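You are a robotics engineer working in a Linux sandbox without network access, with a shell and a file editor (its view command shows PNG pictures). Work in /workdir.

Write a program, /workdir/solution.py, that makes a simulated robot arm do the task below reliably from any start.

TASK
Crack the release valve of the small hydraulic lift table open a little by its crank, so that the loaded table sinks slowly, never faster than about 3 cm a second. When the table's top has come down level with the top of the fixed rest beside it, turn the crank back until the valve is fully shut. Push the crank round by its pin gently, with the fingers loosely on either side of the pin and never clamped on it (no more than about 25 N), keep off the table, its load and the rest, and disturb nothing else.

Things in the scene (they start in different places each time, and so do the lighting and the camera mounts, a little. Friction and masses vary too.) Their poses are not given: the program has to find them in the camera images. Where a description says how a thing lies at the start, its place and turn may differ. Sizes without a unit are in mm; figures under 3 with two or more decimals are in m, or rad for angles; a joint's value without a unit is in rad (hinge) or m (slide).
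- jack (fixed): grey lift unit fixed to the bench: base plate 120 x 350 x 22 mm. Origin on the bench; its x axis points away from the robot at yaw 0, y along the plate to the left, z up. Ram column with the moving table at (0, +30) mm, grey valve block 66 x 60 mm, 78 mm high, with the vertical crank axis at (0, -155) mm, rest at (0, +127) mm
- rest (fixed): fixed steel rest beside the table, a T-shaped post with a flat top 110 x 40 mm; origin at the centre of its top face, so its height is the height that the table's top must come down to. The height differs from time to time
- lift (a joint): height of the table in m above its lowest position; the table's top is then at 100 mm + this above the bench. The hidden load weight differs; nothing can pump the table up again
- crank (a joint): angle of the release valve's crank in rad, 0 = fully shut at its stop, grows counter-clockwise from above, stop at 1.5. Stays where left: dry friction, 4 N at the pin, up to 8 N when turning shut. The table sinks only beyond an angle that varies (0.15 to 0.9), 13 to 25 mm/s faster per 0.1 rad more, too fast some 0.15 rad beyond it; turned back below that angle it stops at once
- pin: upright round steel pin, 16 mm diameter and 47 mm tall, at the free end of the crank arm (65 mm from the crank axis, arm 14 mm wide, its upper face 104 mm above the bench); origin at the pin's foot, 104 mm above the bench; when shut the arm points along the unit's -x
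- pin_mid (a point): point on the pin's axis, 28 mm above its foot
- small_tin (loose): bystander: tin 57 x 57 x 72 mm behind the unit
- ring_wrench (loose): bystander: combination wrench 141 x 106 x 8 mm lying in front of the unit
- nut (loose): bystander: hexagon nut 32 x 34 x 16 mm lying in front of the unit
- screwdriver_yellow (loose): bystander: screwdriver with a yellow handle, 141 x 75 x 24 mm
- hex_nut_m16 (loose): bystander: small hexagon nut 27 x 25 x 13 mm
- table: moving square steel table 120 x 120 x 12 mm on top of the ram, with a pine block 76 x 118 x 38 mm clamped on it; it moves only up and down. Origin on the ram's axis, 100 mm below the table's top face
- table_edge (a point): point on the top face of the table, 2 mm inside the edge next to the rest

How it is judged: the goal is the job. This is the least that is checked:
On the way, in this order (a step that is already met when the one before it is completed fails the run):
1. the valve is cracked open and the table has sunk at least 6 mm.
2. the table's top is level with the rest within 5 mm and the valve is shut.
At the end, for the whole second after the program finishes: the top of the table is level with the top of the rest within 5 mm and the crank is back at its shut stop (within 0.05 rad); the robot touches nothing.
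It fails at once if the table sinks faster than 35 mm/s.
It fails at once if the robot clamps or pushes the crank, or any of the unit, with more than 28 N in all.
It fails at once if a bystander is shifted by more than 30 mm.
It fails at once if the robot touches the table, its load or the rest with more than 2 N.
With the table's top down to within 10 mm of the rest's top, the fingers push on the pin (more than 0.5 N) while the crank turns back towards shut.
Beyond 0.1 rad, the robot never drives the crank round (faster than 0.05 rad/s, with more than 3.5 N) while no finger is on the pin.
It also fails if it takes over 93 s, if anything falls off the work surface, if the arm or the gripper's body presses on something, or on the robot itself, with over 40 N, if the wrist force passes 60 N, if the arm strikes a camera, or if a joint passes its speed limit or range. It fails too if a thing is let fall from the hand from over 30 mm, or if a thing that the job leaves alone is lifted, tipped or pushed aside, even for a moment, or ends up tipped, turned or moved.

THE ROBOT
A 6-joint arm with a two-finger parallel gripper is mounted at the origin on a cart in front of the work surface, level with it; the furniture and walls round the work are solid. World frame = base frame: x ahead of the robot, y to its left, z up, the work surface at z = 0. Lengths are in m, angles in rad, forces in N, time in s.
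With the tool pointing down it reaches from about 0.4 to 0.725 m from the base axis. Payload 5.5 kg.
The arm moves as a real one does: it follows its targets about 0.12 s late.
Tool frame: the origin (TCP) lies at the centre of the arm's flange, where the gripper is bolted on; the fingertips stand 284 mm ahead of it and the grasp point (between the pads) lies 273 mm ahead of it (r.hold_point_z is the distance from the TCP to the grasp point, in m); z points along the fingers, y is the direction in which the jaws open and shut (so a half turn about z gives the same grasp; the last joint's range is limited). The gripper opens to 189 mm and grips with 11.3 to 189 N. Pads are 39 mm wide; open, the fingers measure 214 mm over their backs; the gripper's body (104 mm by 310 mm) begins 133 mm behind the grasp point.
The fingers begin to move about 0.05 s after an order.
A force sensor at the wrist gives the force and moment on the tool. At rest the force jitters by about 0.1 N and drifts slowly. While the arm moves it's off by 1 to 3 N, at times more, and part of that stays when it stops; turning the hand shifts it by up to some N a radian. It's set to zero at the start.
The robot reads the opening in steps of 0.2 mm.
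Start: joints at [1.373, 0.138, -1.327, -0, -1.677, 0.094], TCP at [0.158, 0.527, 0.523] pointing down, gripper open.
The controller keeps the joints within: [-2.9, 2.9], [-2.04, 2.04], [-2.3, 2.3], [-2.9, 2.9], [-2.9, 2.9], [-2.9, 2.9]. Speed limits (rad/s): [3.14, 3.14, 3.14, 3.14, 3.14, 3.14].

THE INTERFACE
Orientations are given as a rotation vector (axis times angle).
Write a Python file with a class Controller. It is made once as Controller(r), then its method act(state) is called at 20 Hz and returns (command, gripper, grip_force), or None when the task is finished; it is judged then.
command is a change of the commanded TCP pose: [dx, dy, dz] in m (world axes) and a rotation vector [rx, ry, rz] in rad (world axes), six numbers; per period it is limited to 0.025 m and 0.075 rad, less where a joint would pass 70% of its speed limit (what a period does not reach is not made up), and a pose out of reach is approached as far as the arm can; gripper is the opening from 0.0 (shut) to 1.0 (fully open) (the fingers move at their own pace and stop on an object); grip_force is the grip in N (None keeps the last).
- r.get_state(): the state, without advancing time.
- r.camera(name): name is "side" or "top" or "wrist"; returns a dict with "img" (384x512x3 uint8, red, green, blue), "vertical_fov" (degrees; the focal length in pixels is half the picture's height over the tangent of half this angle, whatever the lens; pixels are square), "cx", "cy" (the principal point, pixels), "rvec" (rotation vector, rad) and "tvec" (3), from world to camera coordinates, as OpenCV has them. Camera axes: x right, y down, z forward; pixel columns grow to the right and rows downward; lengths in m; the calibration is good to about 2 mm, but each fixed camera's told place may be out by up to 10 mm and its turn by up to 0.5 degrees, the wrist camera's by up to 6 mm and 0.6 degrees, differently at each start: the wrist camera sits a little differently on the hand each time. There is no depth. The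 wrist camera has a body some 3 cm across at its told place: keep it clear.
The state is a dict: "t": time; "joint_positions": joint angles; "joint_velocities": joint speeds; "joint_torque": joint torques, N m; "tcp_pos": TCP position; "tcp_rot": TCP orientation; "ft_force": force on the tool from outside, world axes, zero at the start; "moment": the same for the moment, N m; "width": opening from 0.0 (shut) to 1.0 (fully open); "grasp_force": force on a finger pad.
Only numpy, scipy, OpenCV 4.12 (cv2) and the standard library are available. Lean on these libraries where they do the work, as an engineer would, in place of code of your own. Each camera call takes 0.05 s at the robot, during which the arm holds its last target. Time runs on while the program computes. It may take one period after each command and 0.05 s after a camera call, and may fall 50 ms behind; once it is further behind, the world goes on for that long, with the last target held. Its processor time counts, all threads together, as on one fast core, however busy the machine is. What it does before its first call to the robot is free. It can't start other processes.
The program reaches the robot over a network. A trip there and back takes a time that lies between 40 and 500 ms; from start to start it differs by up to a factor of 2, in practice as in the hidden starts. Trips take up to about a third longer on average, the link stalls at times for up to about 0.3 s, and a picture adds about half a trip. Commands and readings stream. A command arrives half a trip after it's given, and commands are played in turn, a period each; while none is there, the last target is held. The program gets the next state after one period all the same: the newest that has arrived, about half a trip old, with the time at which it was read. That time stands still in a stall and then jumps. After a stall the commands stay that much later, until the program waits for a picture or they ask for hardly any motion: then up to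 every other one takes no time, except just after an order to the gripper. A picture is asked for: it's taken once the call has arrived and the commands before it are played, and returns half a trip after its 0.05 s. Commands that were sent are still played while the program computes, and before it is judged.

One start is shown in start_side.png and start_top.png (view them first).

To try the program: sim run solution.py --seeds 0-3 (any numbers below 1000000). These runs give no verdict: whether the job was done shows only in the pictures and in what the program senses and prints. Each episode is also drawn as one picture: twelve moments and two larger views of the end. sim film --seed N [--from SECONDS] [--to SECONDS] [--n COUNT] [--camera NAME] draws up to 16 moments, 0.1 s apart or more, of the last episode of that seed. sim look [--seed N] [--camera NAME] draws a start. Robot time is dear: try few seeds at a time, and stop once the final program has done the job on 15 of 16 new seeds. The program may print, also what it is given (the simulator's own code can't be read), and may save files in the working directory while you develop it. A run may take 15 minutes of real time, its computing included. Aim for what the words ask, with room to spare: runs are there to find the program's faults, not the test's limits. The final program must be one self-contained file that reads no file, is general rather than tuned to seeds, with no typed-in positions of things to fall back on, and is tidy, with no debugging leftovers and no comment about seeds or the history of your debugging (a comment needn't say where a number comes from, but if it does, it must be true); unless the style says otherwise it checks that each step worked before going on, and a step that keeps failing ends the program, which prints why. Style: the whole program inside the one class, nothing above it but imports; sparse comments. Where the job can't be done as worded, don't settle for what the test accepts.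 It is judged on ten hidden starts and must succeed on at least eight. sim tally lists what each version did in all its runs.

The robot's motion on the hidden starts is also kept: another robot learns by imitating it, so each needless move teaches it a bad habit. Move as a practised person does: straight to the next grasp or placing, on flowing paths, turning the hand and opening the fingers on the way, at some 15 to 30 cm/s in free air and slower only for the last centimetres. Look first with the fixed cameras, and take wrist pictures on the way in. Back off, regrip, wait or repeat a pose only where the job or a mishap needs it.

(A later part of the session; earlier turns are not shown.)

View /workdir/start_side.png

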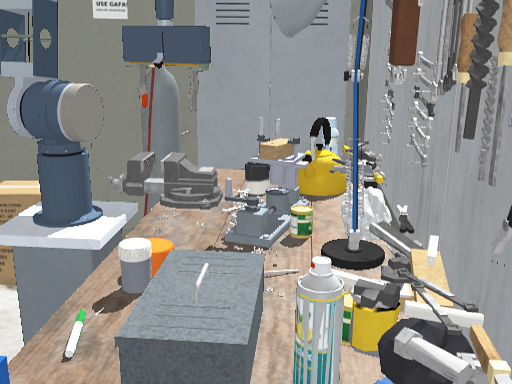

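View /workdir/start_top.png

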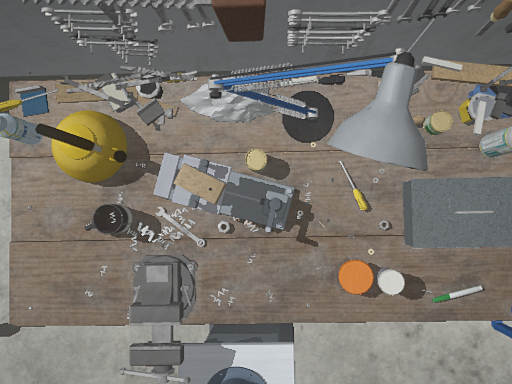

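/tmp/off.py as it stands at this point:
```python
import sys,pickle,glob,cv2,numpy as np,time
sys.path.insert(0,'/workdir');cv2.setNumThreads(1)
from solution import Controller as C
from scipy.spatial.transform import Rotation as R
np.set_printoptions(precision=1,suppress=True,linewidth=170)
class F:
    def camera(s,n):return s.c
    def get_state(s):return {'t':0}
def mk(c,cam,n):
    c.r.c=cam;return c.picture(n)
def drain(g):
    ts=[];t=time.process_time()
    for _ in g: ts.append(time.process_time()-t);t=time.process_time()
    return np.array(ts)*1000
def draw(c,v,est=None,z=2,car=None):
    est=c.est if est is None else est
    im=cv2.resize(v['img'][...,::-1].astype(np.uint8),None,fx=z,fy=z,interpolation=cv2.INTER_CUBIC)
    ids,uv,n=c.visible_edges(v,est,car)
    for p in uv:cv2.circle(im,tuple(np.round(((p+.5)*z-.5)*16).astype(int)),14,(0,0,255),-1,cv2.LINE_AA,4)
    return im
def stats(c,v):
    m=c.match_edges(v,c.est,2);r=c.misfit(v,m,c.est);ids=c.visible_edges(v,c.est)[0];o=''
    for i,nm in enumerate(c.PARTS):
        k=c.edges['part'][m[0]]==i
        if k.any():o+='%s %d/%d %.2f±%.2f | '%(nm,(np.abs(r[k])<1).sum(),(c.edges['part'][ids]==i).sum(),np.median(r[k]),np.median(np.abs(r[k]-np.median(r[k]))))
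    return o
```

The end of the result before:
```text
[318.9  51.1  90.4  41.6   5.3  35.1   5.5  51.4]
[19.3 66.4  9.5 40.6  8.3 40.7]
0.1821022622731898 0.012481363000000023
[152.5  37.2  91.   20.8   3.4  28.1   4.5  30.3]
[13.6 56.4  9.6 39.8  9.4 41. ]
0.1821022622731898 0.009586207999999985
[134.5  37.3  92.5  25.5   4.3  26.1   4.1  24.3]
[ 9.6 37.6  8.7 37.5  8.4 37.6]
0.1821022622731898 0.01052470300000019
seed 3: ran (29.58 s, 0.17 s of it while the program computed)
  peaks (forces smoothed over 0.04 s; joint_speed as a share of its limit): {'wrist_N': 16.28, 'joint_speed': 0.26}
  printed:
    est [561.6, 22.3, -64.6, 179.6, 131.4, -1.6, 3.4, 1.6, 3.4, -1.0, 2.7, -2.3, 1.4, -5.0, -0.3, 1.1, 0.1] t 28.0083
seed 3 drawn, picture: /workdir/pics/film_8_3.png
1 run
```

```bash
cd /workdir; python3 -c "import matplotlib" ; cat > /tmp/an.py <<'E'
from off import *
import sys
np.set_printoptions(precision=2,suppress=True,linewidth=170)
d=pickle.load(open(sorted(glob.glob('data/r_*'))[int(sys.argv[1])],'rb'))
for t,a,h,v in d['N']:print('%.2f %.3f h=%.2f v=%.1f'%(t,a,h*1000,v*1000))
yaw=d['held'][2]
tl=d['N'][0][0];te=d['N'][-1][0]
for i,(st,a,pos,op) in enumerate(d['L']):
    if st['t']>te-.2 or st['t']<tl+1 or i%8==0:
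        f=(st['ft_force']-d['no_load'])@C.turn(yaw+a)
        print('%.2f a=%.3f'%(st['t'],a),f*[1,-1,1],'w=%.1f g=%.1f'%(st['width']*189,st['grasp_force']),(st['tcp_pos']-pos)*1000)
c=C(F());c.est=d['est'];P=[p for p in d['P'] if p[0]=='wrist']
ims=[]
for k in (1,2,3,len(P)//3,2*len(P)//3,-1):
    v=mk(c,P[k][1],'wrist');e=c.est.copy()
    if k not in(1,2,3):e[3]=min(d['N'],key=lambda n:abs(n[0]-P[k][2]['t']))[2]
    else:print(stats(c,v),c.find_pads(v))
    ims.append(draw(c,v,e,z=2)[:620])
cv2.imwrite('/tmp/a.png',cv2.vconcat([cv2.hconcat(ims[:2]),cv2.hconcat(ims[2:4]),cv2.hconcat(ims[4:])]))
E
python3 /tmp/an.py -1
```

View /tmp/a.png

View /workdir/pics/film_8_3.png

```text
5.77 0.136 h=179.82 v=0.0
5.96 0.148 h=179.85 v=0.0
6.14 0.160 h=179.89 v=-0.2
6.34 0.172 h=179.92 v=-0.2
6.53 0.184 h=179.88 v=0.0
6.72 0.196 h=179.94 v=-0.1
6.92 0.208 h=179.95 v=-0.2
7.11 0.220 h=180.00 v=-0.1
7.30 0.232 h=179.94 v=0.0
7.58 0.244 h=179.99 v=0.0
7.77 0.256 h=179.99 v=-0.1
7.96 0.268 h=180.02 v=-0.1
8.15 0.280 h=180.03 v=-0.1
8.34 0.292 h=180.04 v=-0.1
8.53 0.304 h=180.06 v=-0.1
8.72 0.316 h=180.04 v=0.0
8.91 0.328 h=180.09 v=-0.1
9.09 0.340 h=180.11 v=-0.2
9.29 0.352 h=180.13 v=-0.1
9.48 0.364 h=180.14 v=-0.1
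9.68 0.376 h=180.16 v=-0.1
9.87 0.388 h=180.20 v=-0.2
10.07 0.400 h=180.19 v=-0.1
10.26 0.412 h=180.21 v=-0.0
10.44 0.424 h=180.24 v=-0.1
10.63 0.436 h=180.22 v=-0.0
10.82 0.448 h=180.25 v=-0.0
11.02 0.460 h=180.23 v=-0.0
11.28 0.472 h=180.28 v=-0.1
11.46 0.484 h=180.26 v=-0.1
11.66 0.496 h=180.29 v=-0.0
11.85 0.508 h=180.31 v=-0.1
12.05 0.520 h=180.31 v=-0.1
12.23 0.532 h=180.32 v=-0.0
12.43 0.544 h=180.31 v=0.0
12.62 0.556 h=180.33 v=-0.0
12.82 0.568 h=180.33 v=-0.1
12.99 0.580 h=180.35 v=-0.0
13.22 0.592 h=180.37 v=-0.1
13.40 0.604 h=180.35 v=-0.0
13.59 0.616 h=180.39 v=-0.0
13.79 0.628 h=180.37 v=-0.0
13.97 0.640 h=180.40 v=-0.0
14.17 0.652 h=180.42 v=-0.1
14.38 0.664 h=180.41 v=-0.0
14.57 0.676 h=180.42 v=0.0
14.78 0.688 h=180.43 v=-0.0
14.96 0.700 h=180.40 v=0.0
15.16 0.712 h=180.42 v=0.0
15.35 0.724 h=180.42 v=-0.0
15.53 0.736 h=180.44 v=-0.1
15.72 0.748 h=180.38 v=0.1
15.92 0.760 h=180.40 v=0.1
16.10 0.772 h=180.41 v=-0.1
16.29 0.784 h=180.41 v=-0.0
16.48 0.796 h=180.36 v=0.1
16.68 0.808 h=180.39 v=0.0
16.87 0.820 h=180.38 v=-0.0
17.06 0.832 h=180.38 v=0.0
17.25 0.844 h=180.40 v=-0.1
17.44 0.856 h=180.39 v=-0.0
17.63 0.868 h=180.37 v=0.1
17.82 0.880 h=179.50 v=2.3
18.01 0.880 h=178.26 v=5.6
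18.20 0.880 h=176.80 v=7.2
18.40 0.880 h=175.27 v=7.6
18.58 0.880 h=173.80 v=7.8
18.78 0.880 h=172.28 v=7.8
18.97 0.880 h=170.80 v=7.8
19.16 0.880 h=169.30 v=8.0
19.36 0.880 h=167.79 v=7.7
19.55 0.880 h=166.33 v=7.6
19.74 0.880 h=164.82 v=7.7
19.93 0.880 h=163.32 v=8.0
20.12 0.880 h=161.90 v=7.8
20.31 0.880 h=160.39 v=7.6
20.50 0.880 h=158.90 v=7.8
20.69 0.880 h=157.42 v=7.7
20.88 0.880 h=155.92 v=7.8
21.07 0.880 h=154.44 v=8.0
21.26 0.880 h=153.01 v=7.8
21.45 0.880 h=151.53 v=7.6
21.63 0.880 h=150.01 v=8.0
21.83 0.880 h=148.51 v=7.9
22.02 0.880 h=147.02 v=7.6
22.22 0.880 h=145.52 v=7.8
22.40 0.880 h=144.03 v=8.0
22.59 0.880 h=142.58 v=7.8
22.78 0.880 h=141.11 v=7.6
22.97 0.880 h=139.59 v=8.0
23.17 0.880 h=138.10 v=7.8
23.35 0.880 h=136.56 v=7.9
0.00 a=0.000 [-0.17 -1.65 -0.23] w=188.9 g=0.0 [-1.45  0.87 -0.18]
0.38 a=0.000 [-0.14 -1.59 -0.34] w=188.9 g=0.0 [-4.35  2.6  -0.53]
0.42 a=0.000 [-0.16 -1.73 -0.44] w=188.9 g=0.0 [-8.66  5.22 -1.09]
0.47 a=0.000 [-1.04 -1.28 -1.26] w=184.1 g=0.0 [-14.38   8.71  -1.73]
0.53 a=0.000 [-2.11 -2.11 -0.59] w=172.7 g=0.0 [-20.68  12.7   -2.14]
0.57 a=0.000 [-2.3  -2.52 -0.69] w=161.1 g=0.0 [-27.32  17.16  -2.36]
0.62 a=0.000 [-2.45 -3.02  1.17] w=144.2 g=0.0 [-32.73  21.29  -2.08]
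0.68 a=0.000 [-2.22 -3.2  -0.13] w=129.4 g=0.0 [-38.39  25.6   -2.67]
0.72 a=0.000 [-2.09 -4.02 -0.37] w=114.4 g=0.0 [-43.28  29.62  -3.55]
0.77 a=0.000 [-2.18 -2.07 -1.59] w=101.9 g=0.0 [-48.04  33.64  -4.41]
0.82 a=0.000 [-1.31 -4.03 -1.96] w=84.2 g=0.0 [-48.5   35.16  -4.66]
0.87 a=0.000 [-1.13 -4.26 -1.38] w=71.7 g=0.0 [-50.76  38.07  -5.06]
0.93 a=0.000 [-0.84 -2.54 -0.54] w=54.2 g=0.0 [-48.25  37.83  -4.72]
0.97 a=0.000 [-0.67 -2.85 -1.15] w=45.9 g=0.0 [-48.83  39.76  -4.73]
1.02 a=0.000 [ 0.22 -3.26 -0.42] w=42.1 g=0.0 [-47.37  40.11  -4.48]
1.07 a=0.000 [ 0.23 -1.62 -1.21] w=40.7 g=0.0 [-45.82  40.29  -4.19]
1.12 a=0.000 [ 1.17 -2.07 -1.51] w=40.3 g=0.0 [-44.03  40.7   -3.87]
1.17 a=0.000 [ 0.47 -2.65 -0.56] w=40.1 g=0.0 [-42.15  41.2   -3.54]
1.23 a=0.000 [ 0.03 -1.39 -0.41] w=40.0 g=0.0 [-38.61  40.18  -2.93]
1.27 a=0.000 [ 0.39 -1.64  0.1 ] w=40.0 g=0.0 [-38.19  42.07  -2.72]
1.32 a=0.000 [ 0.21 -1.62  0.23] w=40.0 g=0.0 [-36.12  42.44  -2.25]
1.37 a=0.000 [-0.17 -0.8   1.74] w=40.0 g=0.0 [-34.    42.79  -1.78]
1.42 a=0.000 [ 1.3  -1.33  0.13] w=40.0 g=0.0 [-31.85  43.12  -1.26]
1.48 a=0.000 [ 1.9  -1.71 -0.09] w=40.0 g=0.0 [-28.42  41.86  -0.6 ]
1.52 a=0.000 [-0.16 -0.08 -0.57] w=40.0 g=0.0 [-26.28  42.13  -0.06]
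1.57 a=0.000 [ 0.52 -0.08  0.19] w=40.0 g=0.0 [-25.17  44.     0.42]
1.62 a=0.000 [-0.06 -0.91  0.59] w=40.0 g=0.0 [-21.91  42.69   1.11]
1.68 a=0.000 [ 1.74 -0.88  0.56] w=40.0 g=0.0 [-19.73  43.     1.7 ]
1.72 a=0.000 [ 2.12 -0.89  1.42] w=40.0 g=0.0 [-18.32  44.94   2.28]
1.77 a=0.000 [ 0.84 -0.82  1.03] w=40.0 g=0.0 [-16.    45.32   2.93]
1.82 a=0.000 [1.61 1.15 0.11] w=40.0 g=0.0 [-13.04  44.16   3.55]
1.88 a=0.000 [ 1.29 -0.19 -1.07] w=40.0 g=0.0 [-10.96  45.24   4.26]
1.93 a=0.000 [ 1.16 -0.53 -0.78] w=40.0 g=0.0 [-8.83 46.4   4.89]
1.98 a=0.000 [ 1.11 -0.39  0.44] w=40.0 g=0.0 [-6.58 47.34  5.52]
2.17 a=0.000 [0.66 3.28 0.03] w=40.0 g=0.0 [-1.28 24.84  4.64]
2.22 a=0.000 [ 0.24 -0.82  0.78] w=40.0 g=0.0 [-0.55 33.62  5.55]
2.27 a=0.000 [ 0.31 -6.32 -0.14] w=40.0 g=0.0 [ 0.48 41.93  6.1 ]
2.32 a=0.000 [ 1.19 -3.46 -0.6 ] w=40.0 g=0.0 [ 1.43 45.99  6.51]
2.37 a=0.000 [ 0.99 -3.05  0.19] w=40.0 g=0.0 [ 2.38 47.92  7.03]
2.42 a=0.000 [ 0.02 -0.26  2.24] w=40.0 g=0.0 [ 3.29 48.74  7.47]
2.47 a=0.000 [ 0.06 -0.46  0.39] w=40.0 g=0.0 [ 4.02 49.5   7.85]
2.52 a=0.000 [-0.61 -0.25  0.32] w=40.0 g=0.0 [ 4.7  50.2   8.11]
2.57 a=0.000 [-0.44 -0.31 -0.38] w=40.0 g=0.0 [ 5.1  51.13  8.25]
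2.62 a=0.000 [ 0.5  -0.81 -1.32] w=40.0 g=0.0 [ 5.2  52.19  8.35]
2.67 a=0.000 [ 1.27 -1.18 -2.25] w=40.0 g=0.0 [ 4.97 53.34  8.36]
2.71 a=0.000 [ 0.74 -0.31 -0.74] w=40.0 g=0.0 [ 4.66 56.51  8.61]
2.76 a=0.000 [ 0.81 -0.94  0.32] w=40.0 g=0.0 [ 3.87 57.73  8.5 ]
2.82 a=0.000 [-0.23 -1.17 -0.24] w=40.0 g=0.0 [ 2.73 56.68  8.15]
2.87 a=0.000 [ 0.11 -0.46 -1.  ] w=40.0 g=0.0 [ 1.67 57.33  8.11]
2.92 a=0.000 [ 0.36  0.82 -0.51] w=40.0 g=0.0 [ 0.44 57.7   8.17]
2.96 a=0.000 [ 0.55  0.76 -0.41] w=40.0 g=0.0 [-1.11 60.45  8.27]
3.02 a=0.000 [-0.6   0.26 -0.31] w=40.0 g=0.0 [-2.96 58.85  7.74]
3.20 a=0.000 [ 0.41  5.11 -0.73] w=40.0 g=0.0 [-3.6  30.92  4.83]
3.26 a=0.000 [-0.2  -0.83  0.24] w=40.0 g=0.0 [-5.11 40.79  6.04]
3.31 a=0.000 [-0.85 -6.11  0.45] w=40.0 g=0.0 [-6.7  50.17  7.43]
3.35 a=0.000 [-0.97 -3.79 -0.21] w=40.0 g=0.0 [-8.18 56.32  9.08]
3.40 a=0.000 [-0.53 -1.52 -0.65] w=40.0 g=0.0 [-9.46 57.86 11.04]
3.46 a=0.000 [-0.17  2.13  0.8 ] w=40.0 g=0.0 [-10.79  55.49  13.6 ]
3.51 a=0.000 [-0.74 -0.75  1.99] w=40.0 g=0.0 [-12.35  55.14  16.58]
3.56 a=0.000 [-1.08 -0.76  1.5 ] w=40.0 g=0.0 [-13.67  54.27  19.46]
3.61 a=0.000 [-0.6  -0.12  0.86] w=40.0 g=0.0 [-14.74  52.69  22.46]
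3.65 a=0.000 [0.46 0.75 0.96] w=40.0 g=0.0 [-15.99  52.51  26.47]
3.71 a=0.000 [ 0.26 -0.1   0.6 ] w=40.0 g=0.0 [-15.78  46.95  28.8 ]
3.76 a=0.000 [-0.27  0.29  0.55] w=40.0 g=0.0 [-15.41  42.42  31.36]
3.81 a=0.000 [ 0.73 -0.36  0.17] w=40.0 g=0.0 [-14.4   37.09  33.5 ]
3.86 a=0.000 [0.16 0.17 1.43] w=40.0 g=0.0 [-12.73  31.24  35.  ]
3.90 a=0.000 [1.18 1.33 1.33] w=40.0 g=0.0 [-11.42  26.79  36.16]
3.95 a=0.000 [0.9  1.46 0.61] w=40.0 g=0.0 [-9.53 21.07 35.1 ]
4.01 a=0.000 [1.02 2.   0.3 ] w=40.0 g=0.0 [-7.29 14.87 32.16]
4.06 a=0.000 [1.11 2.36 0.26] w=40.0 g=0.0 [-5.6  10.48 30.14]
4.11 a=0.000 [0.8  1.45 0.28] w=40.0 g=0.0 [-4.06  6.84 27.92]
4.16 a=0.000 [ 1.41  0.9  -0.61] w=40.0 g=0.0 [-2.72  4.09 25.42]
4.21 a=0.000 [ 1.83  0.44 -0.68] w=40.0 g=0.0 [-1.66  2.13 22.85]
4.25 a=0.000 [ 0.71  1.01 -0.57] w=40.0 g=0.0 [-1.02  0.97 21.29]
4.31 a=0.000 [ 0.74  0.73 -0.39] w=40.0 g=0.0 [-0.43  0.04 18.12]
4.36 a=0.000 [ 0.41  1.13 -0.79] w=40.0 g=0.0 [-0.15 -0.36 16.09]
4.41 a=0.000 [ 0.38 -0.13 -0.56] w=40.0 g=0.0 [ 0.01 -0.5  14.26]
4.46 a=0.000 [-0.17 -0.14 -0.13] w=40.0 g=0.0 [ 0.08 -0.55 12.64]
4.51 a=0.000 [ 0.11 -0.38 -0.66] w=36.6 g=0.0 [ 0.06 -0.58 11.21]
4.56 a=0.000 [-0.03 -0.26 -0.61] w=27.7 g=0.0 [ 0.03 -0.6   9.96]
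4.61 a=0.000 [ 0.25 -0.1  -0.23] w=24.1 g=0.0 [-0.03 -0.59  8.84]
4.65 a=0.000 [ 0.11 -0.17 -0.05] w=22.8 g=0.0 [-0.07 -0.58  7.02]
4.70 a=0.000 [ 0.23 -0.23  0.14] w=22.3 g=0.0 [-0.11 -0.57  5.  ]
4.76 a=0.000 [ 0.02 -0.28 -0.63] w=22.1 g=0.0 [-0.13 -0.56  2.95]
4.81 a=0.000 [ 0.06 -0.17 -1.18] w=21.9 g=0.0 [-0.15 -0.56  1.55]
4.86 a=0.011 [ 0.01 -0.29 -0.68] w=21.9 g=0.0 [-0.08  0.86  0.81]
5.06 a=0.023 [ 0.02 -0.04  0.01] w=21.9 g=0.0 [0.04 2.3  0.48]
5.11 a=0.034 [-0.15  0.31  0.23] w=21.9 g=0.0 [0.1  3.74 0.48]
5.16 a=0.045 [ 0.59 -0.81  0.6 ] w=21.9 g=0.0 [0.2  5.26 0.3 ]
5.21 a=0.057 [ 0.07 -0.39  0.03] w=21.9 g=0.0 [ 0.15  6.36 -0.28]
5.26 a=0.068 [0.65 0.01 0.26] w=21.9 g=0.0 [-0.06  6.89 -1.06]
5.31 a=0.079 [ 0.55  0.03 -0.33] w=21.9 g=0.0 [-0.37  7.07 -1.99]
5.35 a=0.091 [ 0.62 -0.26  0.23] w=21.9 g=0.0 [-0.69  7.36 -2.82]
5.40 a=0.102 [-0.51 -0.48 -1.17] w=21.9 g=0.0 [-0.92  7.31 -3.48]
5.46 a=0.113 [ 0.32 -0.27 -0.84] w=21.9 g=0.6 [-0.88  6.91 -3.12]
5.51 a=0.125 [-0.36 -0.87 -1.48] w=21.9 g=0.4 [-0.85  6.81 -2.56]
5.56 a=0.136 [ 0.15 -0.97 -1.3 ] w=21.9 g=0.5 [-0.8  6.7 -2. ]
5.61 a=0.148 [-0.14 -1.05 -0.76] w=21.9 g=0.5 [-0.74  6.64 -1.47]
5.81 a=0.160 [-0.42 -0.82 -0.96] w=21.9 g=0.5 [-0.36  3.34 -0.21]
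6.01 a=0.172 [-0.59 -1.11 -1.31] w=21.9 g=0.5 [-0.27  3.22  0.24]
6.20 a=0.184 [-0.62 -1.06 -0.92] w=21.9 g=0.6 [-0.29  3.22  0.34]
6.39 a=0.196 [-0.76 -1.41 -0.99] w=21.9 g=0.6 [-0.32  3.21  0.38]
6.58 a=0.208 [-1.2  -1.55 -0.59] w=21.9 g=0.6 [-0.36  3.2   0.39]
6.97 a=0.232 [-1.04 -1.66 -0.37] w=21.9 g=0.7 [-0.41  3.17  0.42]
8.57 a=0.328 [-1.21 -1.78 -0.29] w=21.9 g=0.8 [-0.69  3.24  0.43]
10.11 a=0.424 [-1.39 -2.42 -0.48] w=21.9 g=0.9 [-0.95  3.11  0.42]
11.71 a=0.520 [-1.51 -2.92 -0.26] w=21.9 g=1.1 [-1.21  2.95  0.42]
13.26 a=0.616 [-1.93 -2.91 -0.52] w=21.9 g=1.2 [-1.45  2.85  0.42]
14.82 a=0.712 [-1.7  -3.41 -0.16] w=21.9 g=1.3 [-1.67  2.67  0.42]
16.33 a=0.808 [-2.01 -3.44  0.44] w=21.9 g=1.4 [-1.96  2.57  0.43]
17.87 a=0.880 [-1.67 -4.24  0.14] w=22.1 g=1.5 [-0.2   0.16  0.42]
19.41 a=0.880 [-1.52 -4.1  -0.22] w=22.1 g=1.5 [ 0.01 -0.09  0.44]
20.93 a=0.880 [-1.35 -3.89 -0.18] w=22.1 g=1.5 [ 0.02 -0.08  0.42]
22.44 a=0.880 [-1.44 -4.03 -0.34] w=22.1 g=1.5 [ 0.01 -0.09  0.43]
23.21 a=0.880 [-1.5  -3.97 -0.14] w=22.1 g=1.5 [ 0.01 -0.09  0.41]
23.41 a=0.880 [-1.5  -4.08 -0.2 ] w=22.1 g=1.5 [ 0.01 -0.09  0.41]
23.45 a=0.880 [-1.43 -4.1  -0.26] w=22.1 g=1.5 [ 0.01 -0.09  0.41]
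23.51 a=0.868 [-1.56 -3.96 -0.26] w=22.1 g=1.5 [ 1.02 -1.29  0.42]
23.55 a=0.843 [-1.35 -3.87 -0.17] w=22.1 g=1.5 [ 3.   -3.69  0.43]
23.61 a=0.810 [-1.74 -3.81 -0.18] w=22.1 g=1.5 [ 5.49 -6.88  0.4 ]
23.66 a=0.778 [-1.85 -3.76 -0.08] w=22.1 g=1.5 [  7.9  -10.16   0.41]
23.71 a=0.745 [-1.06 -1.09 -1.78] w=21.9 g=1.2 [  9.95 -13.29   1.34]
23.76 a=0.713 [0.95 1.67 0.81] w=21.9 g=0.0 [ 11.27 -15.18   2.61]
23.81 a=0.680 [ 2.29 -0.36  0.45] w=21.9 g=0.0 [ 11.85 -15.91   3.21]
23.86 a=0.648 [ 1.54 -0.49 -0.1 ] w=21.9 g=0.0 [ 11.74 -16.46   3.48]
23.91 a=0.615 [ 1.27 -0.66  0.49] w=21.9 g=0.0 [ 11.35 -16.89   3.62]
23.95 a=0.583 [ 2.74  5.12 -5.2 ] w=21.9 g=2.5 [ 11.43 -17.92   3.69]
24.01 a=0.550 [ 1.62  5.34 -4.8 ] w=22.1 g=2.8 [ 10.65 -17.8    3.68]
24.06 a=0.518 [ 0.83  5.3  -4.71] w=22.1 g=3.0 [ 10.14 -18.11   3.69]
24.10 a=0.485 [-0.28  5.73 -4.07] w=22.1 g=3.2 [  9.93 -19.     3.72]
24.16 a=0.453 [-2.08  7.15 -4.02] w=22.1 g=3.5 [  9.06 -18.69   3.73]
24.21 a=0.420 [-2.13  7.41 -3.24] w=22.1 g=3.7 [  8.51 -18.94   3.76]
24.26 a=0.388 [-3.46  7.19 -2.82] w=22.1 g=3.9 [  7.96 -19.18   3.78]
24.30 a=0.355 [-4.49  7.86 -2.07] w=22.1 g=4.1 [  7.66 -20.02   3.8 ]
24.36 a=0.323 [-5.53  9.11 -1.79] w=22.1 g=4.3 [  6.82 -19.58   3.81]
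24.41 a=0.290 [-6.82  7.86 -0.48] w=22.1 g=4.5 [  6.26 -19.77   3.85]
24.46 a=0.258 [-7.73  9.49  0.98] w=22.1 g=4.7 [  5.75 -20.16   3.86]
24.50 a=0.225 [-8.47  9.83  2.01] w=22.1 g=4.8 [  5.41 -21.15   3.88]
24.55 a=0.193 [-8.85 10.02  2.08] w=22.1 g=5.0 [  4.85 -21.38   3.9 ]
24.61 a=0.160 [-8.45 10.13  2.79] w=22.1 g=5.0 [  4.11 -20.87   3.92]
24.66 a=0.128 [-8.83 10.81  3.13] w=22.1 g=5.0 [  3.55 -20.92   3.91]
24.71 a=0.096 [-8.33 11.8   3.61] w=22.1 g=5.0 [  2.99 -20.78   3.89]
24.75 a=0.071 [-8.61 11.11  3.51] w=22.1 g=5.0 [  2.52 -20.51   3.88]
24.81 a=0.051 [-9.08 10.64  3.65] w=22.1 g=5.0 [  1.94 -18.25   3.86]
24.86 a=0.035 [-8.81 10.06  3.59] w=22.1 g=5.0 [  1.57 -16.15   3.84]
24.91 a=0.023 [-8.9  10.09  3.98] w=22.1 g=5.0 [  1.26 -13.85   3.84]
24.96 a=0.012 [-9.53  9.66  4.55] w=22.1 g=4.9 [  1.09 -11.64   3.81]
25.01 a=0.004 [-9.03  9.07  4.56] w=22.1 g=4.9 [ 0.98 -9.73  3.78]
25.06 a=-0.002 [-8.97  8.71  4.35] w=22.1 g=4.9 [ 0.95 -8.15  3.78]
25.10 a=-0.008 [-8.73  9.02  4.4 ] w=22.1 g=4.8 [ 0.94 -7.17  3.77]
25.16 a=-0.012 [-8.77  9.35  3.99] w=22.1 g=4.8 [ 0.97 -5.84  3.77]
25.20 a=-0.015 [-8.93  9.28  4.74] w=22.1 g=4.8 [ 0.98 -5.2   3.74]
25.26 a=-0.018 [-8.44  9.78  4.45] w=22.1 g=4.8 [ 1.02 -4.36  3.73]
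25.30 a=-0.020 [-8.83  9.52  5.04] w=22.1 g=4.8 [ 1.03 -3.97  3.74]
25.36 a=-0.022 [-8.69  9.6   5.03] w=22.1 g=4.8 [ 1.07 -3.43  3.75]
25.40 a=-0.023 [-8.98  9.41  5.15] w=22.1 g=4.8 [ 1.08 -3.2   3.75]
25.45 a=-0.025 [-9.07  9.46  5.36] w=22.1 g=4.8 [ 1.09 -2.98  3.75]
25.51 a=-0.026 [-9.12  9.74  5.43] w=22.1 g=4.8 [ 1.1  -2.79  3.76]
25.56 a=-0.028 [-8.91  9.55  5.23] w=22.1 g=4.8 [ 1.1  -2.72  3.74]
25.61 a=-0.029 [-9.18  9.64  5.32] w=22.1 g=4.8 [ 1.1  -2.68  3.74]
25.66 a=-0.031 [-8.96  9.53  5.47] w=22.1 g=4.8 [ 1.1  -2.68  3.75]
25.71 a=-0.032 [-9.24  9.84  5.43] w=22.1 g=4.8 [ 1.1  -2.67  3.76]
25.76 a=-0.034 [-9.28  9.48  5.77] w=22.1 g=4.8 [ 1.09 -2.68  3.75]
25.81 a=-0.035 [-9.06  9.55  5.59] w=22.1 g=4.8 [ 1.08 -2.67  3.73]
25.86 a=-0.037 [-9.    9.84  5.49] w=22.1 g=4.8 [ 1.09 -2.66  3.75]
25.91 a=-0.038 [-9.05  9.83  5.82] w=22.1 g=4.8 [ 1.09 -2.67  3.75]
25.95 a=-0.040 [-9.17  9.74  5.45] w=22.1 g=4.8 [ 1.08 -2.69  3.74]
26.01 a=-0.041 [-9.21  9.63  5.42] w=22.1 g=4.8 [ 1.07 -2.67  3.74]
26.06 a=-0.043 [-9.18  9.84  5.33] w=22.1 g=4.8 [ 1.07 -2.67  3.75]
26.10 a=-0.044 [-9.23  9.47  5.42] w=22.1 g=4.8 [ 1.07 -2.7   3.75]
26.16 a=-0.046 [-9.13  9.65  5.76] w=22.1 g=4.8 [ 1.07 -2.67  3.76]
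26.20 a=-0.047 [-9.34  9.64  5.84] w=22.1 g=4.8 [ 1.07 -2.69  3.75]
26.26 a=-0.049 [-9.23  9.59  6.05] w=22.1 g=4.8 [ 1.06 -2.66  3.73]
26.30 a=-0.050 [-9.32  9.63  5.74] w=22.1 g=4.8 [ 1.06 -2.69  3.75]
26.36 a=-0.052 [-9.31  9.73  5.67] w=22.1 g=4.8 [ 1.06 -2.64  3.77]
26.40 a=-0.053 [-9.29  9.74  6.02] w=22.1 g=4.8 [ 1.05 -2.69  3.75]
26.46 a=-0.055 [-9.3   9.74  6.03] w=22.1 g=4.8 [ 1.06 -2.65  3.75]
26.50 a=-0.056 [-9.52  9.66  6.07] w=22.1 g=4.8 [ 1.06 -2.68  3.76]
26.56 a=-0.058 [-9.69  9.76  6.14] w=22.1 g=4.8 [ 1.04 -2.65  3.74]
26.61 a=-0.059 [-9.46  9.89  6.06] w=22.1 g=4.8 [ 1.05 -2.65  3.77]
26.66 a=-0.061 [-9.48  9.65  6.28] w=22.1 g=4.8 [ 1.05 -2.65  3.79]
26.71 a=-0.062 [-9.36  9.72  6.41] w=22.1 g=4.8 [ 1.05 -2.65  3.75]
26.76 a=-0.064 [-9.43  9.81  6.04] w=22.1 g=4.8 [ 1.05 -2.63  3.75]
26.81 a=-0.065 [-9.18 10.59  6.1 ] w=22.1 g=5.2 [ 1.03 -2.67  3.76]
26.85 a=-0.065 [-9.14 11.04  5.71] w=22.1 g=5.5 [ 1.05 -2.56  3.77]
26.91 a=-0.065 [-8.92 11.75  5.72] w=22.1 g=5.8 [ 1.08 -2.38  3.77]
26.95 a=-0.065 [-8.77 12.23  5.35] w=22.1 g=6.0 [ 1.09 -2.27  3.76]
27.00 a=-0.065 [-8.63 12.64  5.21] w=22.1 g=6.2 [ 1.11 -2.14  3.79]
27.06 a=-0.065 [-8.58 12.71  5.15] w=22.1 g=6.3 [ 1.12 -2.06  3.77]
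27.11 a=-0.065 [-8.63 12.75  5.16] w=22.1 g=6.3 [ 1.13 -2.03  3.75]
27.16 a=-0.065 [-8.78 12.84  5.22] w=22.1 g=6.3 [ 1.13 -2.04  3.77]
27.21 a=-0.065 [-8.68 12.61  5.34] w=22.1 g=6.3 [ 1.13 -2.03  3.77]
27.26 a=-0.065 [-8.62 12.79  5.11] w=22.1 g=6.3 [ 1.13 -2.04  3.78]
27.30 a=-0.065 [-0.59 -2.61 -1.76] w=24.3 g=0.0 [ 1.24 -1.9   2.88]
27.35 a=-0.065 [ 0.31 -0.07 -0.05] w=33.2 g=0.0 [ 1.64 -1.7   0.42]
27.41 a=-0.065 [ 0.53 -0.16  0.02] w=38.0 g=0.0 [ 1.63 -1.32 -4.14]
27.46 a=-0.065 [-0.17  0.03 -1.21] w=39.3 g=0.0 [  1.35  -0.94 -10.24]
27.51 a=-0.065 [ 0.47 -0.17 -0.36] w=39.8 g=0.0 [  1.26  -0.6  -16.81]
27.56 a=-0.065 [ 2.72 -0.75  0.08] w=40.0 g=0.0 [  1.09  -0.3  -23.72]
27.61 a=-0.065 [ 1.4   0.18 -4.38] w=40.0 g=0.0 [ -0.04  -0.02 -30.87]
27.65 a=-0.065 [-1.38  0.19 -4.32] w=40.0 g=0.0 [ -0.85   0.17 -36.3 ]
27.71 a=-0.065 [-0.3  0.7 -1.3] w=40.0 g=0.0 [ -1.03   0.23 -37.08]
27.76 a=-0.065 [-0.26  0.76 -0.55] w=40.0 g=0.0 [ -0.8    0.2  -36.22]
27.81 a=-0.065 [1.02 1.07 0.44] w=40.0 g=0.0 [ -0.53   0.17 -33.56]
27.86 a=-0.065 [ 0.21 -0.3   0.28] w=40.0 g=0.0 [ -0.36   0.15 -29.66]
27.91 a=-0.065 [ 0.8  -1.16 -0.93] w=40.0 g=0.0 [ -0.29   0.17 -24.61]
27.95 a=-0.065 [ 0.61 -0.13 -0.05] w=40.0 g=0.0 [ -0.23   0.15 -19.47]
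28.01 a=-0.065 [ 0.19 -0.1   0.37] w=40.0 g=0.0 [ -0.15   0.09 -11.92]
plate 36/39 0.14±0.18 | rest 91/116 -0.21±0.10 | table 86/88 -0.27±0.55 | block 64/64 0.18±0.30 |  [255.75 206.5 ]
plate 55/59 -0.25±0.22 | valve 33/38 -0.28±0.34 | pin 8/12 -0.52±0.61 | rest 46/46 0.01±0.07 | table 72/73 -0.47±0.12 | block 94/105 0.22±0.43 |  [255.25 206.5 ]
plate 51/55 -0.13±0.19 | valve 17/23 0.08±0.57 | table 67/103 -0.06±0.28 | block 30/35 -0.25±0.35 |  [255.75 206.5 ]
Traceback (most recent call last):
  File "<string>", line 1, in <module>
    import matplotlib
ModuleNotFoundError: No module named 'matplotlib'
```

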